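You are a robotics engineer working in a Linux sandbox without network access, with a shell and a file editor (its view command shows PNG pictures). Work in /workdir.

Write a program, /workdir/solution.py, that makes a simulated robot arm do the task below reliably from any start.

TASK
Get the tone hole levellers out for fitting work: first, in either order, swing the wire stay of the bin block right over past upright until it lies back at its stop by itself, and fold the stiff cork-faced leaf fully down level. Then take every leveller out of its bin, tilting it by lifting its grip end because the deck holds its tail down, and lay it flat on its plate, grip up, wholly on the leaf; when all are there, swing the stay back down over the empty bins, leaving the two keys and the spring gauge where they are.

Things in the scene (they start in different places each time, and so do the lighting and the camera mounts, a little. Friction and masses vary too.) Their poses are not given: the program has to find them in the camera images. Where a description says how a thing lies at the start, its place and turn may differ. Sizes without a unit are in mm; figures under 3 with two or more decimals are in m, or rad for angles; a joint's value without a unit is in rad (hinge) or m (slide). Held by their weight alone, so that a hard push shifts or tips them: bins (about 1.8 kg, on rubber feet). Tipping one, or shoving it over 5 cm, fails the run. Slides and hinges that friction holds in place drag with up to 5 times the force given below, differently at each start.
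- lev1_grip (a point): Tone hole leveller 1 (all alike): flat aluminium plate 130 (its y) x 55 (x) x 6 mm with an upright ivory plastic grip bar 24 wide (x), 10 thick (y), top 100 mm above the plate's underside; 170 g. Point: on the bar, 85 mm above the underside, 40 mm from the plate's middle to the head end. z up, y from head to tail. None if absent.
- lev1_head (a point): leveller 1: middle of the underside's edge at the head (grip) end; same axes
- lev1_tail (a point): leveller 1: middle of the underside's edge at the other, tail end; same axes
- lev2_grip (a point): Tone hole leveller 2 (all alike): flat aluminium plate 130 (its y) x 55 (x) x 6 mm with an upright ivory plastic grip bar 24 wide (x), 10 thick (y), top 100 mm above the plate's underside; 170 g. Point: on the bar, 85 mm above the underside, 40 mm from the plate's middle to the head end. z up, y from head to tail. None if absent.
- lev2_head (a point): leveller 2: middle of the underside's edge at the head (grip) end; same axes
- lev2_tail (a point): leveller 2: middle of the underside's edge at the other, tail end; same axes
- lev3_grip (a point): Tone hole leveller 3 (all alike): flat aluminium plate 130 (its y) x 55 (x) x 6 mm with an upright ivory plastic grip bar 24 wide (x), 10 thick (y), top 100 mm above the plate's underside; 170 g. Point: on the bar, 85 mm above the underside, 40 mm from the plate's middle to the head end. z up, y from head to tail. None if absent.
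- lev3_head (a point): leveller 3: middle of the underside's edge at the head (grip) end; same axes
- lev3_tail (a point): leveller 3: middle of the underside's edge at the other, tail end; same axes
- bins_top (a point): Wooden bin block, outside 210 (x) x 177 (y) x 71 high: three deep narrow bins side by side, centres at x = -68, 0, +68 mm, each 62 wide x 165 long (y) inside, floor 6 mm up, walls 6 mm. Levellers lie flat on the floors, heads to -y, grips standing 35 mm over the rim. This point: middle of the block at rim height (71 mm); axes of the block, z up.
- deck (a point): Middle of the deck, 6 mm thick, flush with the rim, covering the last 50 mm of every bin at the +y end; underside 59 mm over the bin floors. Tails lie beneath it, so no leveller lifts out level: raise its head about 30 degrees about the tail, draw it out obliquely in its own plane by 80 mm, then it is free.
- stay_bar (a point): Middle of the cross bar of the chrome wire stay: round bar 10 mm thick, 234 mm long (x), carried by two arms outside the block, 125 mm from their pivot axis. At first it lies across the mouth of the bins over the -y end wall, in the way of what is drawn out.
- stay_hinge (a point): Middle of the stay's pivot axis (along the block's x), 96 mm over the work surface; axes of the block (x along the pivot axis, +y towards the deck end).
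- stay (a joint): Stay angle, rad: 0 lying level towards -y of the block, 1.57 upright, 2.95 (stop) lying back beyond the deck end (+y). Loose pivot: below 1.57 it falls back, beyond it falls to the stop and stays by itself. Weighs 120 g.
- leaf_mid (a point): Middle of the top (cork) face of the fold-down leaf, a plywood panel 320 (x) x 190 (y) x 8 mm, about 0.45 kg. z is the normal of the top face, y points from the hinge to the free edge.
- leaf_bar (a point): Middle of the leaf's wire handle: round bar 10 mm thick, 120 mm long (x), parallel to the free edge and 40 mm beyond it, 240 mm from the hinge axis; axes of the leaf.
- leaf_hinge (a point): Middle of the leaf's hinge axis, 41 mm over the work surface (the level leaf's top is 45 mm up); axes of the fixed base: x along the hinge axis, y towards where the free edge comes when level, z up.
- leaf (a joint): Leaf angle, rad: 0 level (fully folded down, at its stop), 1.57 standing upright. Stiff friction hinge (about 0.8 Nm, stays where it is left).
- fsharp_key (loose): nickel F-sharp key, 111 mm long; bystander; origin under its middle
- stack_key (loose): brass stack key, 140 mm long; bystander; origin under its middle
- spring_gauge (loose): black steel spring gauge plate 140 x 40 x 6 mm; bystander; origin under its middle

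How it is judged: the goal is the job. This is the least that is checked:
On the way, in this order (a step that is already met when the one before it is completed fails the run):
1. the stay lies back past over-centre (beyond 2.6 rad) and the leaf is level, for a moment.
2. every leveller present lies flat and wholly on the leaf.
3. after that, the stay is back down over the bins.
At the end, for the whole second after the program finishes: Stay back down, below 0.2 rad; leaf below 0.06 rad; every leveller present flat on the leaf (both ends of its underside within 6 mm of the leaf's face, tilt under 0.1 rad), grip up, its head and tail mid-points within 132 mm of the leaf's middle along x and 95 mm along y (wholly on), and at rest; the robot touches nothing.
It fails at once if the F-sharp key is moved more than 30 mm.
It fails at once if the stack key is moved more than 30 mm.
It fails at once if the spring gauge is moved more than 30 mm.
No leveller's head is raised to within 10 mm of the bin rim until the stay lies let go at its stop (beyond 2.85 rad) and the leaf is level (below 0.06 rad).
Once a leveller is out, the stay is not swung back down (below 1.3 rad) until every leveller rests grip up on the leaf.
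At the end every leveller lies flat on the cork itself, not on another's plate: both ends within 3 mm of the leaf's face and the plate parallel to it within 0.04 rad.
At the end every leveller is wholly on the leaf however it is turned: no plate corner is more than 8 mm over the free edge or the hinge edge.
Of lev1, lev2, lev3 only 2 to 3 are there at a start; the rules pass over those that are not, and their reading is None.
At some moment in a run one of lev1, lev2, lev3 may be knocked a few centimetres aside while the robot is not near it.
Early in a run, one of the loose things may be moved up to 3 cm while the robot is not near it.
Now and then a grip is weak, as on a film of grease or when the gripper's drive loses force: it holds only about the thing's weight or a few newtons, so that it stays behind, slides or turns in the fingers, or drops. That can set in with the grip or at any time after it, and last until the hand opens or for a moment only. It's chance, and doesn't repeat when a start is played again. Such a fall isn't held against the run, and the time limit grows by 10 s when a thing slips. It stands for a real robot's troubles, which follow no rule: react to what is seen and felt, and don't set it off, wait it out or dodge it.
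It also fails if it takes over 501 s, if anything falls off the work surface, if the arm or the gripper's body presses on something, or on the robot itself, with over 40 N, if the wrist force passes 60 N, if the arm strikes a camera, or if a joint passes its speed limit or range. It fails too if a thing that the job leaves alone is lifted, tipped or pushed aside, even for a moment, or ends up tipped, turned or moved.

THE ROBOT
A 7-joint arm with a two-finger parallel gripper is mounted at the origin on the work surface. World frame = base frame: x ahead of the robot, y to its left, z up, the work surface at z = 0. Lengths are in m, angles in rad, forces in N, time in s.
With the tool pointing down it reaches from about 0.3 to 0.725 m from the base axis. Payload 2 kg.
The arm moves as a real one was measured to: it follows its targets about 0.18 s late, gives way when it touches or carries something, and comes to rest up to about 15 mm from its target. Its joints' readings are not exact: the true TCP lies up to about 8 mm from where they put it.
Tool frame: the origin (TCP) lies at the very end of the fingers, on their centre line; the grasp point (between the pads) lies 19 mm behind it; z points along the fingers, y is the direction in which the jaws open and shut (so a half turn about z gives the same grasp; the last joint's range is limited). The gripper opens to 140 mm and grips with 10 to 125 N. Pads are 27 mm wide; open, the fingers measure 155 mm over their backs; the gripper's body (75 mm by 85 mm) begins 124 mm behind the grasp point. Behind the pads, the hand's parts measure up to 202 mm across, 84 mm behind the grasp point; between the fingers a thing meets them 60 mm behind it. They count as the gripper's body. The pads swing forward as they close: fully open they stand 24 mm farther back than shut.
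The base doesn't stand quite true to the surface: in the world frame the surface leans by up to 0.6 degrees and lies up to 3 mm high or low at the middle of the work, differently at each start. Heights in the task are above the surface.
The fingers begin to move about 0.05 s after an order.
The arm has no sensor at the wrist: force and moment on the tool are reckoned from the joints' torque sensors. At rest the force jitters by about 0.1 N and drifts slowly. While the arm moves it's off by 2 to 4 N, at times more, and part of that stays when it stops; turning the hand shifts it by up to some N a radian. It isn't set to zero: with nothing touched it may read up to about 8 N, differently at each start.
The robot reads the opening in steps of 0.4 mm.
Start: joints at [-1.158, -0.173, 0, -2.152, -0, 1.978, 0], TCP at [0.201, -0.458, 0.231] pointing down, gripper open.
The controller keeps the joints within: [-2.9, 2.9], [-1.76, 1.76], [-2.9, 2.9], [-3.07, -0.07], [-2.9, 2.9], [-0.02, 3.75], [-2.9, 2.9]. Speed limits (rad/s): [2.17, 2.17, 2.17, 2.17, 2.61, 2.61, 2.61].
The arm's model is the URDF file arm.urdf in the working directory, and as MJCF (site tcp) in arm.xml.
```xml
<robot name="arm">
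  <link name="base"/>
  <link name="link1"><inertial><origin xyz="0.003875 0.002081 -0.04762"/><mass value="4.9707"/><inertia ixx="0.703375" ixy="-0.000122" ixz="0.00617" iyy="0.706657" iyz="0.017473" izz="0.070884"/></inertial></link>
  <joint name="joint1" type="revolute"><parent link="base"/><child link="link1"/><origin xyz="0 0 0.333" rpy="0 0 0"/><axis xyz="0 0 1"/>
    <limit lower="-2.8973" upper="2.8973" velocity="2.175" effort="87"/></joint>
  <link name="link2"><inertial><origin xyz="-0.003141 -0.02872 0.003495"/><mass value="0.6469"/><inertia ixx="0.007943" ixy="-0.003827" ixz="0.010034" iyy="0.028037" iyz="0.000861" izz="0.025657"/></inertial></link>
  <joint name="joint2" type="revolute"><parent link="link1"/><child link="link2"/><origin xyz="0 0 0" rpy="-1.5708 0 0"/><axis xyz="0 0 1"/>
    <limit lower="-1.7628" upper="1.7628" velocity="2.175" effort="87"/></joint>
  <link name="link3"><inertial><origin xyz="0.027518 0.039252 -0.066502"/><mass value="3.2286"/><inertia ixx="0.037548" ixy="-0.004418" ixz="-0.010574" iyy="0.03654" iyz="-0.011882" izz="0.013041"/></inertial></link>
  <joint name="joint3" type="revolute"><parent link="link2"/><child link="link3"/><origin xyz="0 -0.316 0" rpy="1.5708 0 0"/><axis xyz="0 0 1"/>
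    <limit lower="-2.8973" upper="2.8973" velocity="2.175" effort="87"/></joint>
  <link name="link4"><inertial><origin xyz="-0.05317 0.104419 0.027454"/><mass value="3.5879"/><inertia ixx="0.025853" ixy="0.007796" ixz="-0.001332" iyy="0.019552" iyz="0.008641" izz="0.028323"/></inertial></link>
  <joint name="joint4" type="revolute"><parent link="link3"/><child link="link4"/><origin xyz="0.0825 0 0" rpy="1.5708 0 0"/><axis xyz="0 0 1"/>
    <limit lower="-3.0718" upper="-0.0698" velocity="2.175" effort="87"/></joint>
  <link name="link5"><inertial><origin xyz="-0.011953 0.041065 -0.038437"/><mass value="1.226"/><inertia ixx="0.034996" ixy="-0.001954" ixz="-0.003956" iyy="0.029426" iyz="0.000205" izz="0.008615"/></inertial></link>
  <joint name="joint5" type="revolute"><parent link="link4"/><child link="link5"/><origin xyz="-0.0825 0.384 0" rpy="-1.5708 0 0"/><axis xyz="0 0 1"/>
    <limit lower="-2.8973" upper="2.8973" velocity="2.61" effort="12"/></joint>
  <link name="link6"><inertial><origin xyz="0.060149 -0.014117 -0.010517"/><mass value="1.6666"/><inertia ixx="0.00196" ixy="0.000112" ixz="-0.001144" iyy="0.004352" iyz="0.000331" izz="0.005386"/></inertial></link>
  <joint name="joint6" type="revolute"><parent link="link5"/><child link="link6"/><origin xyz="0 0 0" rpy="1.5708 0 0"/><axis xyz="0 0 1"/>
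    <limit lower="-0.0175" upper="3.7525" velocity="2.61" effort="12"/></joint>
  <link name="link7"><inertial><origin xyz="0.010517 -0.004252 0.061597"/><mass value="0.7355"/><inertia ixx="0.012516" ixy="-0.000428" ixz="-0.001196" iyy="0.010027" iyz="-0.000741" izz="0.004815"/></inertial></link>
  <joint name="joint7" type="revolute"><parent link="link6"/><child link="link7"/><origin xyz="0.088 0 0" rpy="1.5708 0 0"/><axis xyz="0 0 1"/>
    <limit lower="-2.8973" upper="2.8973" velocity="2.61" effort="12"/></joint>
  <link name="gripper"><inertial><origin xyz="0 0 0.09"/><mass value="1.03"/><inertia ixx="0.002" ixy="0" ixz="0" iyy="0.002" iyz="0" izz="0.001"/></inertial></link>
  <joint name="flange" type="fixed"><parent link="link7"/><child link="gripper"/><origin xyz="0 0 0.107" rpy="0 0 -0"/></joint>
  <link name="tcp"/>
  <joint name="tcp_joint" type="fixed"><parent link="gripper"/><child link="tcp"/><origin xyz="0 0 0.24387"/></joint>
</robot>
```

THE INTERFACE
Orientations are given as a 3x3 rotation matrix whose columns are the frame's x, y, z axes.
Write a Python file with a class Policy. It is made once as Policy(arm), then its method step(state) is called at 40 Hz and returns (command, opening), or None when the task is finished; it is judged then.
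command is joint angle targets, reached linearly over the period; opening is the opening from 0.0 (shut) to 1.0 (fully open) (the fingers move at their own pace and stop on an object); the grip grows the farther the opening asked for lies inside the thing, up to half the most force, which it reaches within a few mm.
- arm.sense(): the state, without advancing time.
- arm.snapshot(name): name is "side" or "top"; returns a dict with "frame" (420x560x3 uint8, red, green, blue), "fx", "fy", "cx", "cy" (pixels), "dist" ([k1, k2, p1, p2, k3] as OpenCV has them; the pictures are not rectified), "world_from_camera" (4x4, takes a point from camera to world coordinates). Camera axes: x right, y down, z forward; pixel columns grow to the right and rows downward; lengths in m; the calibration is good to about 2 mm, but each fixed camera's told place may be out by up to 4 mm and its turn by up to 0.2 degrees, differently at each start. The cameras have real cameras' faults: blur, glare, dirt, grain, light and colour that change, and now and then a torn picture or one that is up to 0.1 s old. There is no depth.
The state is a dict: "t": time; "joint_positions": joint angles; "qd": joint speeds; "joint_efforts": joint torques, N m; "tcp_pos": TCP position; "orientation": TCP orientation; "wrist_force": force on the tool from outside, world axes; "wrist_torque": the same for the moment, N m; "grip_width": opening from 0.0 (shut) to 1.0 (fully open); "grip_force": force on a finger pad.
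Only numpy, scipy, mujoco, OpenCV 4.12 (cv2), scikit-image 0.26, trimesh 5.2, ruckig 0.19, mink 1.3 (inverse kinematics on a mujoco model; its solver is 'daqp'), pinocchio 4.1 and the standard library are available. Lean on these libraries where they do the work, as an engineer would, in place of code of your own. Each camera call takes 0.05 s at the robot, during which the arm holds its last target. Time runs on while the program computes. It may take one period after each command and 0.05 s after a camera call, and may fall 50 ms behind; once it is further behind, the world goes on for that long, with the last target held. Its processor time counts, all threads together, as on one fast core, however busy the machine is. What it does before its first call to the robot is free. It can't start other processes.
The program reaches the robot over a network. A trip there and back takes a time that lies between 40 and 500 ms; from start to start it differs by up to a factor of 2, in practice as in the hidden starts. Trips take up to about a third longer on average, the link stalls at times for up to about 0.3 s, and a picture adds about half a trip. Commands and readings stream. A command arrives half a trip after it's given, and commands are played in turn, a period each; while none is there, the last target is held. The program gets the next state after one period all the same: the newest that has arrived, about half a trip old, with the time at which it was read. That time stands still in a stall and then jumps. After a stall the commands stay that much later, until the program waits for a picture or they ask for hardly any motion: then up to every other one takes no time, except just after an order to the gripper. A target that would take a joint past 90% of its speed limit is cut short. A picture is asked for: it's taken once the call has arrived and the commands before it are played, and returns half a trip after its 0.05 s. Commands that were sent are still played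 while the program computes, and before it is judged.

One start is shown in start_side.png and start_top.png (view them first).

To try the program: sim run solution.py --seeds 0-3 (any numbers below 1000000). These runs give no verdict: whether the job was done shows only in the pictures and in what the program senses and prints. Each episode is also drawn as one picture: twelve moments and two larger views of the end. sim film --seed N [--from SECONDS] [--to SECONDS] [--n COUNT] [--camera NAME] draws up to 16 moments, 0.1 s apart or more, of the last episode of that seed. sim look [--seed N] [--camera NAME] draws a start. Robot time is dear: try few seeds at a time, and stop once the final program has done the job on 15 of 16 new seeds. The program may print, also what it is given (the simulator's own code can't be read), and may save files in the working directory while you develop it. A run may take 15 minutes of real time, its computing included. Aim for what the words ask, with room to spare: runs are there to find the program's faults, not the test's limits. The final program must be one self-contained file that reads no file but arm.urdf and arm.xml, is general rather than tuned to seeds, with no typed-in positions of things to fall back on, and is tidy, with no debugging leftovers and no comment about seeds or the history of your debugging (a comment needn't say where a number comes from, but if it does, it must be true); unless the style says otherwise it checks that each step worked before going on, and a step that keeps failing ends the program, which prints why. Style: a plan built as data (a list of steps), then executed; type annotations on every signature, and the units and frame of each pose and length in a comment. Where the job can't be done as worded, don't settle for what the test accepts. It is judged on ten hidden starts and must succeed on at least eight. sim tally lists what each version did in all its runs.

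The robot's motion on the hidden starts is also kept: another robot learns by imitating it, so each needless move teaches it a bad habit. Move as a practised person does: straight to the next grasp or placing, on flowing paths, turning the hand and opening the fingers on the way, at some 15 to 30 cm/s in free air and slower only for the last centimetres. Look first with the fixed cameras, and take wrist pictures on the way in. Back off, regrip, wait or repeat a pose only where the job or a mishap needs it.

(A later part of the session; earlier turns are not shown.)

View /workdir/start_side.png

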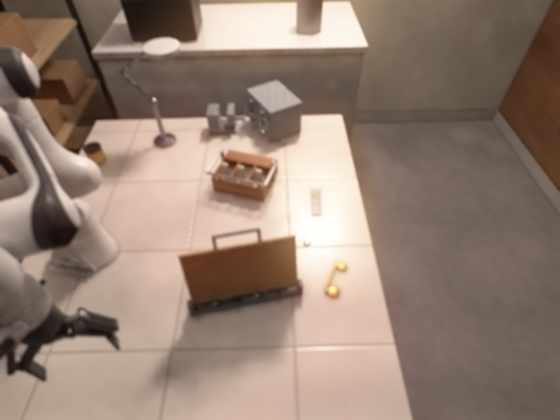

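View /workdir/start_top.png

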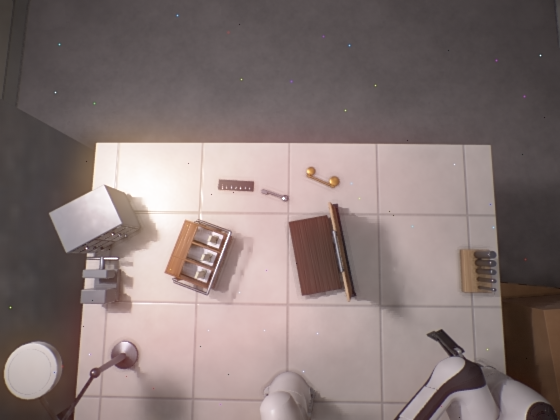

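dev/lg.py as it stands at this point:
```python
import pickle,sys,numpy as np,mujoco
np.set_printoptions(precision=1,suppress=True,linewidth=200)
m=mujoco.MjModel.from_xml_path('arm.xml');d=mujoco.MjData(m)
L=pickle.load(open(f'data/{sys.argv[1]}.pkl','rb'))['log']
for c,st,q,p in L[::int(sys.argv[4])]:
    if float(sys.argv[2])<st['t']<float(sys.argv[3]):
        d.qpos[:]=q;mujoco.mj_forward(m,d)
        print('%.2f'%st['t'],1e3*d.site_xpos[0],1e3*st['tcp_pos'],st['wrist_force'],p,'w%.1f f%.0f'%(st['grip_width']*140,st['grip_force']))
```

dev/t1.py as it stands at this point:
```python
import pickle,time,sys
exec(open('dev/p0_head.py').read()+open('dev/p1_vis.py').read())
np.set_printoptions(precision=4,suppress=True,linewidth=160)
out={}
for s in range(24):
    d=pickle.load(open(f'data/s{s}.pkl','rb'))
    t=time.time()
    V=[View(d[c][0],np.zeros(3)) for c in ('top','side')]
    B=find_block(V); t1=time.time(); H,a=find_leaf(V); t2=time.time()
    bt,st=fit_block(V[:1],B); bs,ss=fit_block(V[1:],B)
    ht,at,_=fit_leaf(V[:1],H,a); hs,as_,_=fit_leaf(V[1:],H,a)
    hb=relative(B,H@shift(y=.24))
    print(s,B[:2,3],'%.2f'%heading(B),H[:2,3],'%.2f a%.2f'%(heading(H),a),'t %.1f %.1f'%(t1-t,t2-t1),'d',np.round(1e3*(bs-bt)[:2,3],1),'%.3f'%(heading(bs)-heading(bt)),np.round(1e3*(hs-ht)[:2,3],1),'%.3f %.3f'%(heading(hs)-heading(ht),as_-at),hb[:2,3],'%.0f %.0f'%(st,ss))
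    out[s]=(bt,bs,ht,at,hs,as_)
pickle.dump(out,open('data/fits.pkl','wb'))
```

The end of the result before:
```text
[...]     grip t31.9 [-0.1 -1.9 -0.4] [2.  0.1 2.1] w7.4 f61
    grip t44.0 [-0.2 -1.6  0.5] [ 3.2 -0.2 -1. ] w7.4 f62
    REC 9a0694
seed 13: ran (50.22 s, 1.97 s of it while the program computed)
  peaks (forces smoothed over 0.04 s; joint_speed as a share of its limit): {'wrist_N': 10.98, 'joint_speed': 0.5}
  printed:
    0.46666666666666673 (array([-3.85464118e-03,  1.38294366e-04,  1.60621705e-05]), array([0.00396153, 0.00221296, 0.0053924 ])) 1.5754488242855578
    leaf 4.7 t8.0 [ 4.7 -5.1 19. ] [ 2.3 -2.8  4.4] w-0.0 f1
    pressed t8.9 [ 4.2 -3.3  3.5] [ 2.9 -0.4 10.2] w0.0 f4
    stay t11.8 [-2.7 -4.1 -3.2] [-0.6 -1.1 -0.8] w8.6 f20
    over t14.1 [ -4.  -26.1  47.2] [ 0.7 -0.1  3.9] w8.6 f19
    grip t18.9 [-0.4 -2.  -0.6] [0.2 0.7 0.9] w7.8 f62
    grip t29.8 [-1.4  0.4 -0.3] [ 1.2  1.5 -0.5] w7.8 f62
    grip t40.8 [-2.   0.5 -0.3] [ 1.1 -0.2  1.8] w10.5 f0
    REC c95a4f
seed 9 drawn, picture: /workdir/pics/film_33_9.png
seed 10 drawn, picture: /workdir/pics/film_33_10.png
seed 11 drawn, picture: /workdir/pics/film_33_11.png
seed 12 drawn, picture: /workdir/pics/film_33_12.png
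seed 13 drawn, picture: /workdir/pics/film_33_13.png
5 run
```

```bash
cd /workdir; cat > dev/sh2.py <<'E'
import pickle,sys,numpy as np,cv2
rows=[]
for n in (9,10,12,13):
  d=pickle.load(open(f'data/d_{n}.pkl','rb'));ims=[]
  for i in (4,6,8,9):
    s=d['shots'][i];f=s['shot']['frame'];f=f[165:310,185:385] if s['name']=='top' else f[165:340,150:370]
    ims.append(cv2.resize(f,(480,350),interpolation=cv2.INTER_CUBIC))
  rows.append(np.hstack(ims))
cv2.imwrite('pics/z.png',np.vstack(rows)[...,::-1])
E
python3 dev/sh2.py; python3 dev/lg.py d_13 39.5 44 6;  OMP_NUM_THREADS=1 python3 dev/t1.py | cut -c1-130
```

View /workdir/pics/z.png

```text
39.69 [614.7 127.6  78.3] [614.  130.  120.5] [1.1 0.5 1.2] [0. 0. 0.] w60.1 f0
39.83 [614.7 127.6  77.5] [613.7 129.1 104.6] [0.4 1.6 0.2] [0. 0. 0.] w60.1 f0
39.98 [614.7 127.6  77.5] [614.  128.8  99.1] [0.6 1.1 1.7] [0. 0. 0.] w60.1 f0
40.12 [614.7 127.6  77.5] [613.7 128.7  92.6] [1.5 1.6 2.3] [0. 0. 0.] w60.1 f0
40.28 [614.7 127.6  77.5] [612.8 128.5  82.4] [ 2.2 -0.1  1.2] [0. 0. 0.] w60.1 f0
40.43 [614.7 127.6  77.5] [612.6 128.5  77.3] [ 1.2 -0.3  1.7] [0. 0. 0.] w60.1 f0
40.58 [614.7 127.6  77.5] [612.5 128.5  77.1] [ 1.4 -0.4  2.3] [0. 0. 0.] w59.3 f0
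40.73 [614.7 127.6  77.5] [612.5 128.5  77.1] [ 1.6 -0.2  1.7] [0. 0. 0.] w23.0 f0
40.88 [614.7 127.8  77.7] [613.  128.1  77.6] [1.5 1.8 1.1] [0.  0.  1.7] w7.8 f63
41.03 [614.6 130.9  80.8] [613.  128.1  77.6] [0.9 1.3 0.1] [0.  0.  1.7] w7.8 f63
41.18 [615.4 139.1  91. ] [613.  128.1  77.6] [1.  1.4 0.2] [0.  0.  1.7] w7.8 f63
41.34 [617.9 148.8 104.4] [613.  128.1  77.6] [0.9 1.3 0.2] [0.  0.  1.7] w7.8 f63
41.48 [620.4 158.6 115.7] [613.5 129.   78.5] [ 1.7 -0.  -2. ] [0.  0.  1.7] w7.8 f63
41.62 [620.8 162.1 125.6] [613.9 135.   83. ] [ 1.8 -3.3 -0.2] [0.  0.  1.7] w7.8 f63
41.78 [618.7 150.2 136.9] [614.  143.3  94.7] [ 0.4 -2.4 -0.8] [0.  0.  1.7] w9.4 f15
41.93 [615.5 130.3 148.8] [615.1 154.9 107.5] [1.4 3.1 1.4] [0.  0.  1.7] w9.4 f14
42.08 [612.3 110.3 163.3] [616.6 166.  117.4] [2.1 3.9 0.2] [0.  0.  1.7] w9.4 f14
42.23 [609.7  92.7 188.8] [617.6 169.2 125.2] [ 2.7  5.8 -1.4] [0.  0.  1.7] w7.4 f67
42.38 [610.8  73.7 216. ] [617.9 154.7 136.8] [ 1.7  4.7 -0.8] [0.  0.  1.7] w7.4 f67
42.53 [621.6  44.6 221.2] [615.5 131.4 149.3] [ 1.8  3.6 -2. ] [0.  0.  1.7] w7.4 f67
42.68 [637.7   9.6 213.9] [612.5 110.3 165.8] [ 0.4  4.  -1.7] [0.  0.  1.7] w7.4 f67
42.83 [654.3 -25.9 205.5] [610.7  94.  193.8] [ 1.3  3.8 -0.8] [0.  0.  1.7] w7.4 f67
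42.98 [670.8 -61.  197.5] [612.5  71.4 219.9] [0.  6.2 1.1] [0.  0.  1.7] w8.2 f45
43.12 [687.1 -95.7 189.6] [623.9  38.3 225.2] [1.6 4.  1.5] [0.  0.  1.7] w14.0 f0
43.28 [ 702.6 -128.5  180.9] [642.5  -1.9 219.1] [2.1 4.6 2.2] [0.  0.  1.7] w14.0 f0
43.43 [ 711.5 -148.5  166.2] [658.5 -38.2 210. ] [1.  3.5 2.2] [0.  0.  1.7] w14.0 f0
43.58 [ 713.3 -152.5  145.1] [673.7 -72.9 200.8] [1.6 2.7 3.1] [0.  0.  1.7] w0.0 f0
43.74 [ 713.2 -152.6  127.7] [ 690.2 -108.8  192.4] [3.  1.  0.8] [0.  0.  1.7] w0.0 f0
43.89 [ 713.1 -152.6  117.4] [ 704.4 -139.2  184.1] [ 1.6 -0.8  2.4] [0.  0.  1.7] w0.0 f0
0 [0.5709 0.1806] -0.38 [ 0.6231 -0.3516] -0.15 a1.51 t 0.8 0.9 d [-1.2 -1.2] -0.016 [-5.1 -3.6] -0.007 0.005 [ 0.1906 -0.2415] 52
1 [0.557 0.207] 0.36 [ 0.5316 -0.2904] -0.09 a1.75 t 0.8 0.8 d [ 6.1 -5.9] -0.004 [  3.8 -12.5] -0.018 -0.043 [-0.0945 -0.2404] 63
2 [0.4931 0.2251] -0.37 [ 0.4548 -0.4117] -0.00 a1.60 t 0.8 1.0 d [3.9 0.4] 0.025 [ 3.8 -5.9] -0.006 -0.052 [ 0.1067 -0.3841] 56 5
3 [0.4359 0.2587] 0.01 [ 0.6205 -0.2257] 0.19 a1.23 t 0.9 0.8 d [  2.9 -12.1] -0.008 [0.5 3.3] 0.016 0.065 [ 0.1361 -0.2505] 52 58
4 [0.4834 0.2249] -0.26 [ 0.479  -0.3464] 0.17 a1.11 t 0.8 0.9 d [-1.6 -4.6] 0.019 [-1.9  1.1] -0.005 0.060 [ 0.0408 -0.3356] 53 5
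5 [0.4871 0.2094] 0.11 [ 0.544  -0.3111] -0.10 a1.07 t 0.9 1.1 d [-8.9  0. ] 0.019 [1.5 3.9] -0.001 0.076 [ 0.0471 -0.2889] 52 49
6 [0.4582 0.1648] 0.17 [ 0.4418 -0.1997] -0.15 a1.38 t 1.0 1.0 d [4.5 4. ] 0.013 [ 2.  10.7] -0.040 0.051 [-0.0019 -0.129 ] 56 49
7 [0.5483 0.2617] 0.17 [ 0.5041 -0.2399] -0.14 a1.05 t 1.1 1.1 d [-4.  -1.7] 0.007 [-4.   6.9] -0.010 0.067 [-0.0556 -0.2582] 57 5
8 [0.5343 0.3197] 0.07 [ 0.5236 -0.3341] -0.15 a1.26 t 1.1 1.0 d [  6.  -10.4] 0.012 [-1.2  2.7] -0.008 0.043 [-0.004 -0.417] 52 4
9 [0.6232 0.1184] 0.26 [ 0.622  -0.3122] 0.12 a1.73 t 0.9 0.9 d [-6.8  1.3] -0.036 [-5.5 -5.1] -0.004 -0.039 [-0.0777 -0.1784] 53 
10 [0.4687 0.2081] -0.17 [ 0.5715 -0.2893] 0.15 a1.73 t 0.9 1.1 d [-6.6  6.4] -0.009 [-3.9  0.5] -0.001 -0.028 [ 0.1118 -0.2443] 5
11 [0.4683 0.4587] -1.40 [ 0.5056 -0.3962] -0.12 a1.41 t 1.2 1.0 d [ 2.5 -1.8] -0.031 [ 5.1 -2. ] -0.013 0.002 [ 0.6191 -0.038 ] 2
12 [0.441  0.3293] 0.36 [ 0.6135 -0.2735] 0.18 a1.65 t 1.0 1.3 d [1.2 2. ] -0.018 [-2.2 -6.4] -0.005 -0.047 [-0.0077 -0.3889] 54 5
13 [0.5461 0.1669] -0.16 [ 0.6332 -0.2357] 0.20 a1.60 t 0.9 1.0 d [-7.4 -3.1] 0.013 [-8.5 -4. ] 0.008 0.015 [ 0.0665 -0.1586] 51 5
14 [0.4703 0.2997] 0.47 [ 0.5266 -0.258 ] 0.16 a1.36 t 0.9 1.0 d [11.  -6.4] -0.004 [0.2 2.9] 0.006 0.025 [-0.128  -0.2947] 58 55
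15 [0.4429 0.2871] -0.18 [ 0.4461 -0.2279] -0.01 a1.59 t 1.0 1.0 d [-6.2 -6.1] 0.026 [-2.6 -4.9] -0.024 0.016 [ 0.0572 -0.2691] 54
16 [0.4188 0.3307] 0.12 [ 0.4326 -0.1831] -0.08 a1.32 t 0.9 0.9 d [-1.7 -2.5] 0.007 [3.7 5.9] -0.016 0.069 [ 0.0016 -0.2766] 54 51
17 [0.4586 0.3158] -0.22 [ 0.4855 -0.3746] -0.02 a1.40 t 0.9 1.0 d [ 0.1 -3.2] 0.013 [ 1.9 -4.3] -0.024 0.034 [ 0.1294 -0.4327] 53
18 [0.4578 0.2261] -0.00 [ 0.6049 -0.3414] 0.05 a1.06 t 0.8 0.9 d [-7.7  1.1] 0.002 [ 0.1 -0.4] 0.011 0.029 [ 0.1362 -0.3274] 54 5
19 [0.5359 0.2742] -0.17 [ 0.4287 -0.2605] -0.17 a1.37 t 0.8 1.0 d [-5.8 -7.6] 0.056 [-3.9 -5.1] -0.014 0.041 [-0.0176 -0.305 ] 51
20 [0.6071 0.1337] -0.23 [ 0.5824 -0.2695] 0.05 a1.10 t 0.8 0.9 d [ 4.9 -4.8] -0.038 [3.4 6. ] 0.001 0.080 [ 0.0018 -0.1674] 59 52
21 [0.5307 0.3196] -0.25 [ 0.5943 -0.3394] 0.06 a1.02 t 0.8 0.9 d [ -7.2 -12.7] -0.018 [-3.9 -6.4] -0.004 0.022 [ 0.152  -0.3941] 
22 [0.5824 0.2649] 0.51 [ 0.5606 -0.2642] -0.13 a1.42 t 0.9 0.9 d [-1.6 -1.5] -0.001 [0. 1.] -0.005 0.077 [-0.1343 -0.2583] 56 57
23 [0.4526 0.228 ] -0.25 [ 0.5342 -0.1551] 0.06 a1.66 t 0.8 0.9 d [-2.9 -6.4] -0.004 [-3.9 -4.3] 0.005 -0.001 [ 0.1013 -0.1219] 54
```

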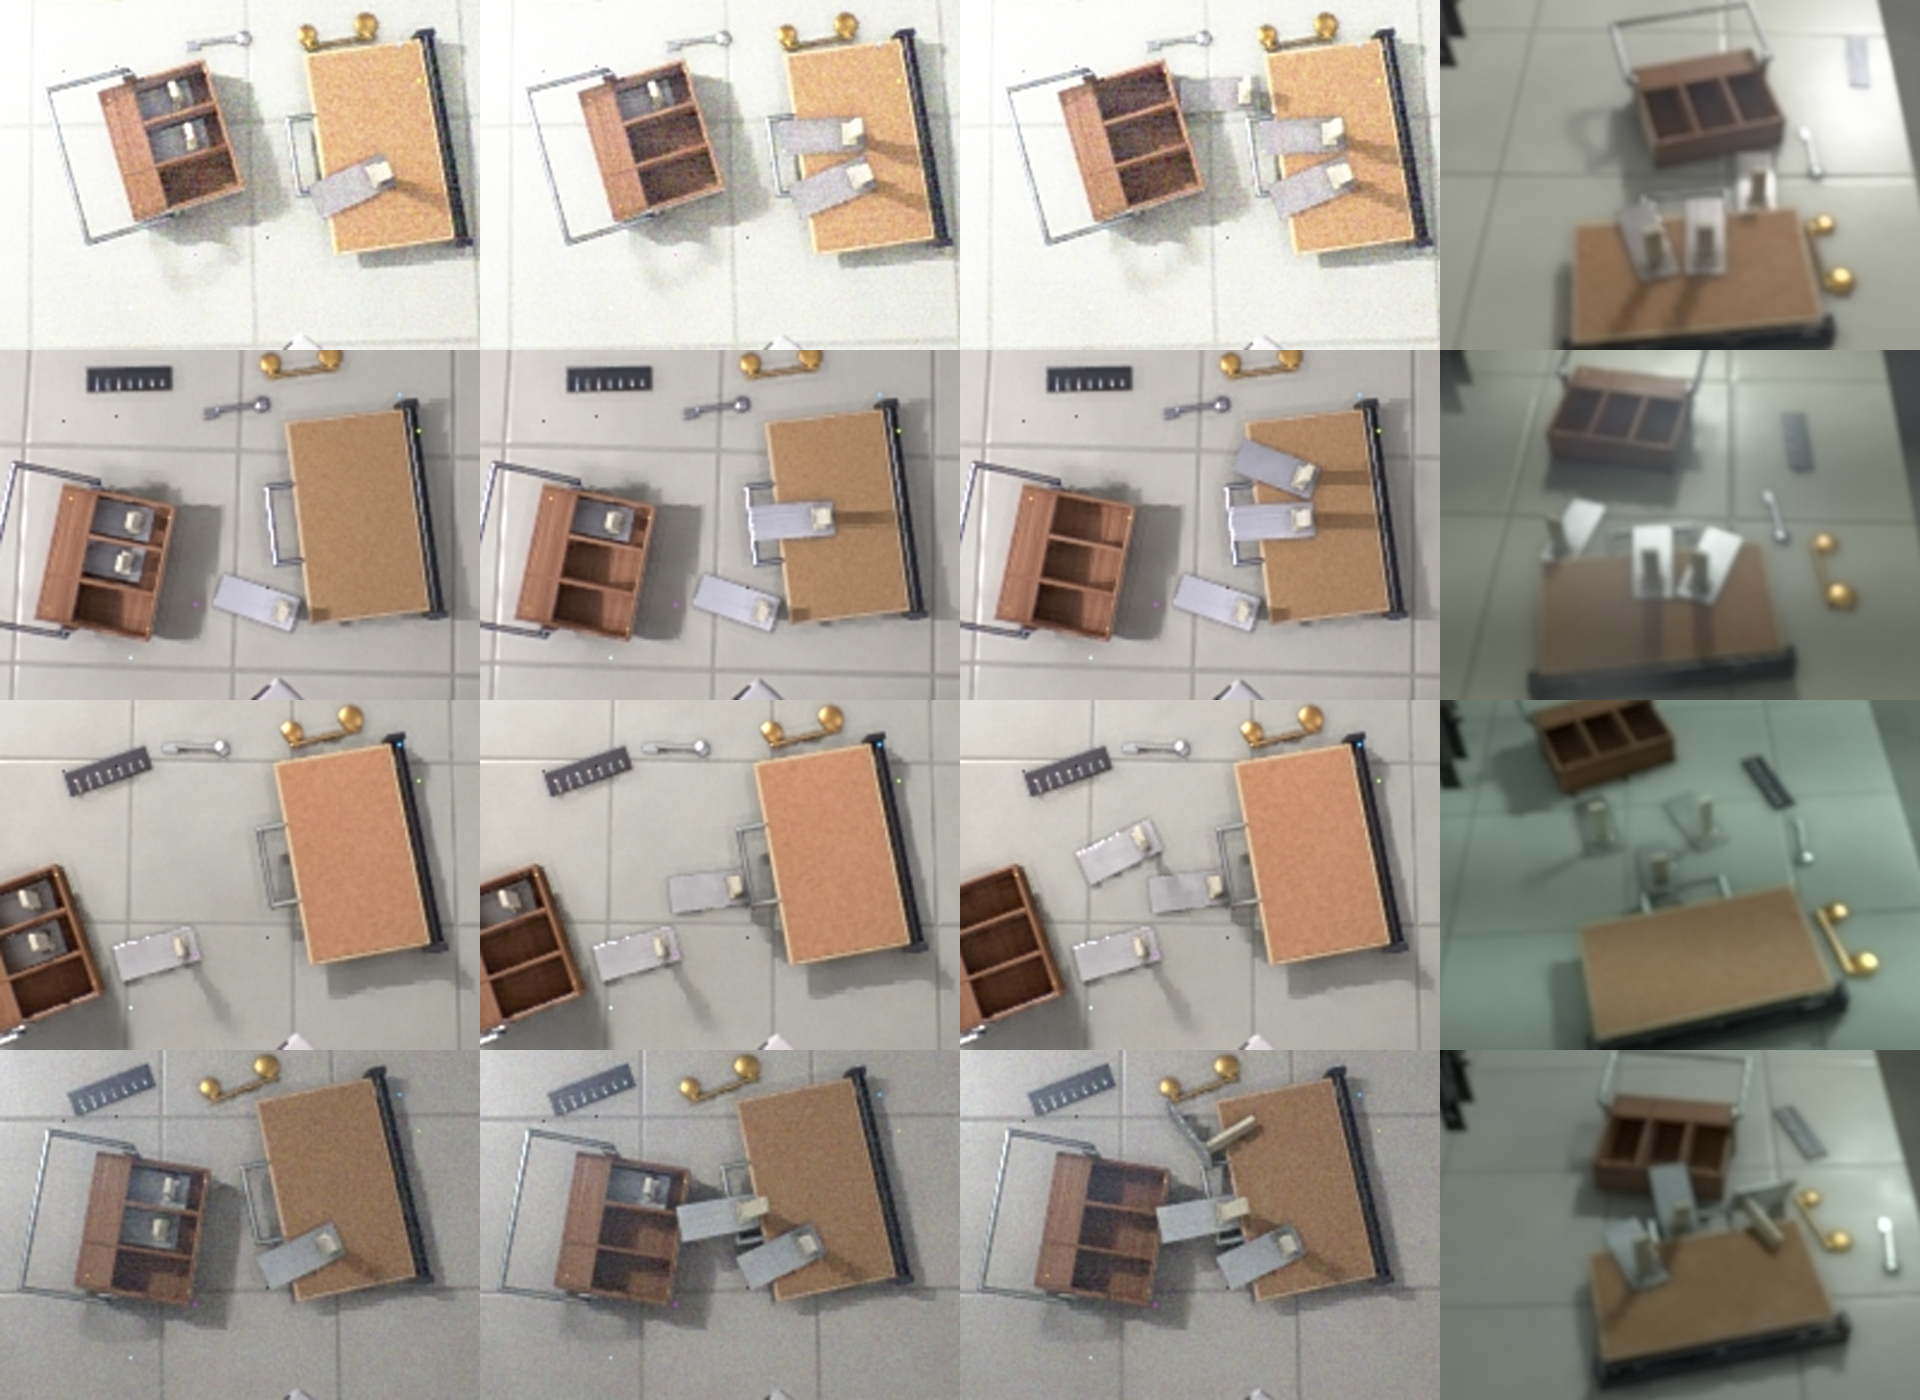

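```bash
cd /workdir; cat > dev/t3.py <<'E'
import pickle,time,sys
exec(open('dev/p0_head.py').read()+open('dev/p1_vis.py').read())
np.set_printoptions(precision=3,suppress=True,linewidth=160)
d=pickle.load(open(f'data/s11.pkl','rb'))
V=[View(d[c][0],np.zeros(3)) for c in ('top','side')]
for m in wooden_rectangles(V[0],BLOCK_HALF_X, BLOCK_HALF_Y, RIM_Z): print(m[:3,3],heading(m))
VV=[V[0]]+[View(pickle.load(open(f'data/d_{n}.pkl','rb'))['shots'][i]['shot'],np.zeros(3)) for n,i in ((9,8),(12,8),(13,8),(10,9))]
rows=[]
for v in VV:
    sl=np.s_[170:310,160:400];c=v.colour[sl]
    g=lambda x:np.dstack([np.clip(x,0,255)]*3).astype(np.uint8)
    rows.append(np.hstack([v.shot['frame'][sl],g(80+c[...,1]*500),g(80+cv2.GaussianBlur(c[...,2]-1.5*abs(c[...,1]),(0,0),1)*1200)]))
cv2.imwrite('pics/z.png',cv2.resize(np.vstack(rows),None,fx=2.2,fy=2.2,interpolation=cv2.INTER_CUBIC)[...,::-1])
E
python3 dev/t3.py
```

View /workdir/pics/z.png

```text
[ 0.548 -0.276  0.071] -0.17079632679489531
[ 0.488 -0.27   0.071] -0.17079632679489531
[0.488 0.444 0.071] 0.179203673205105
```

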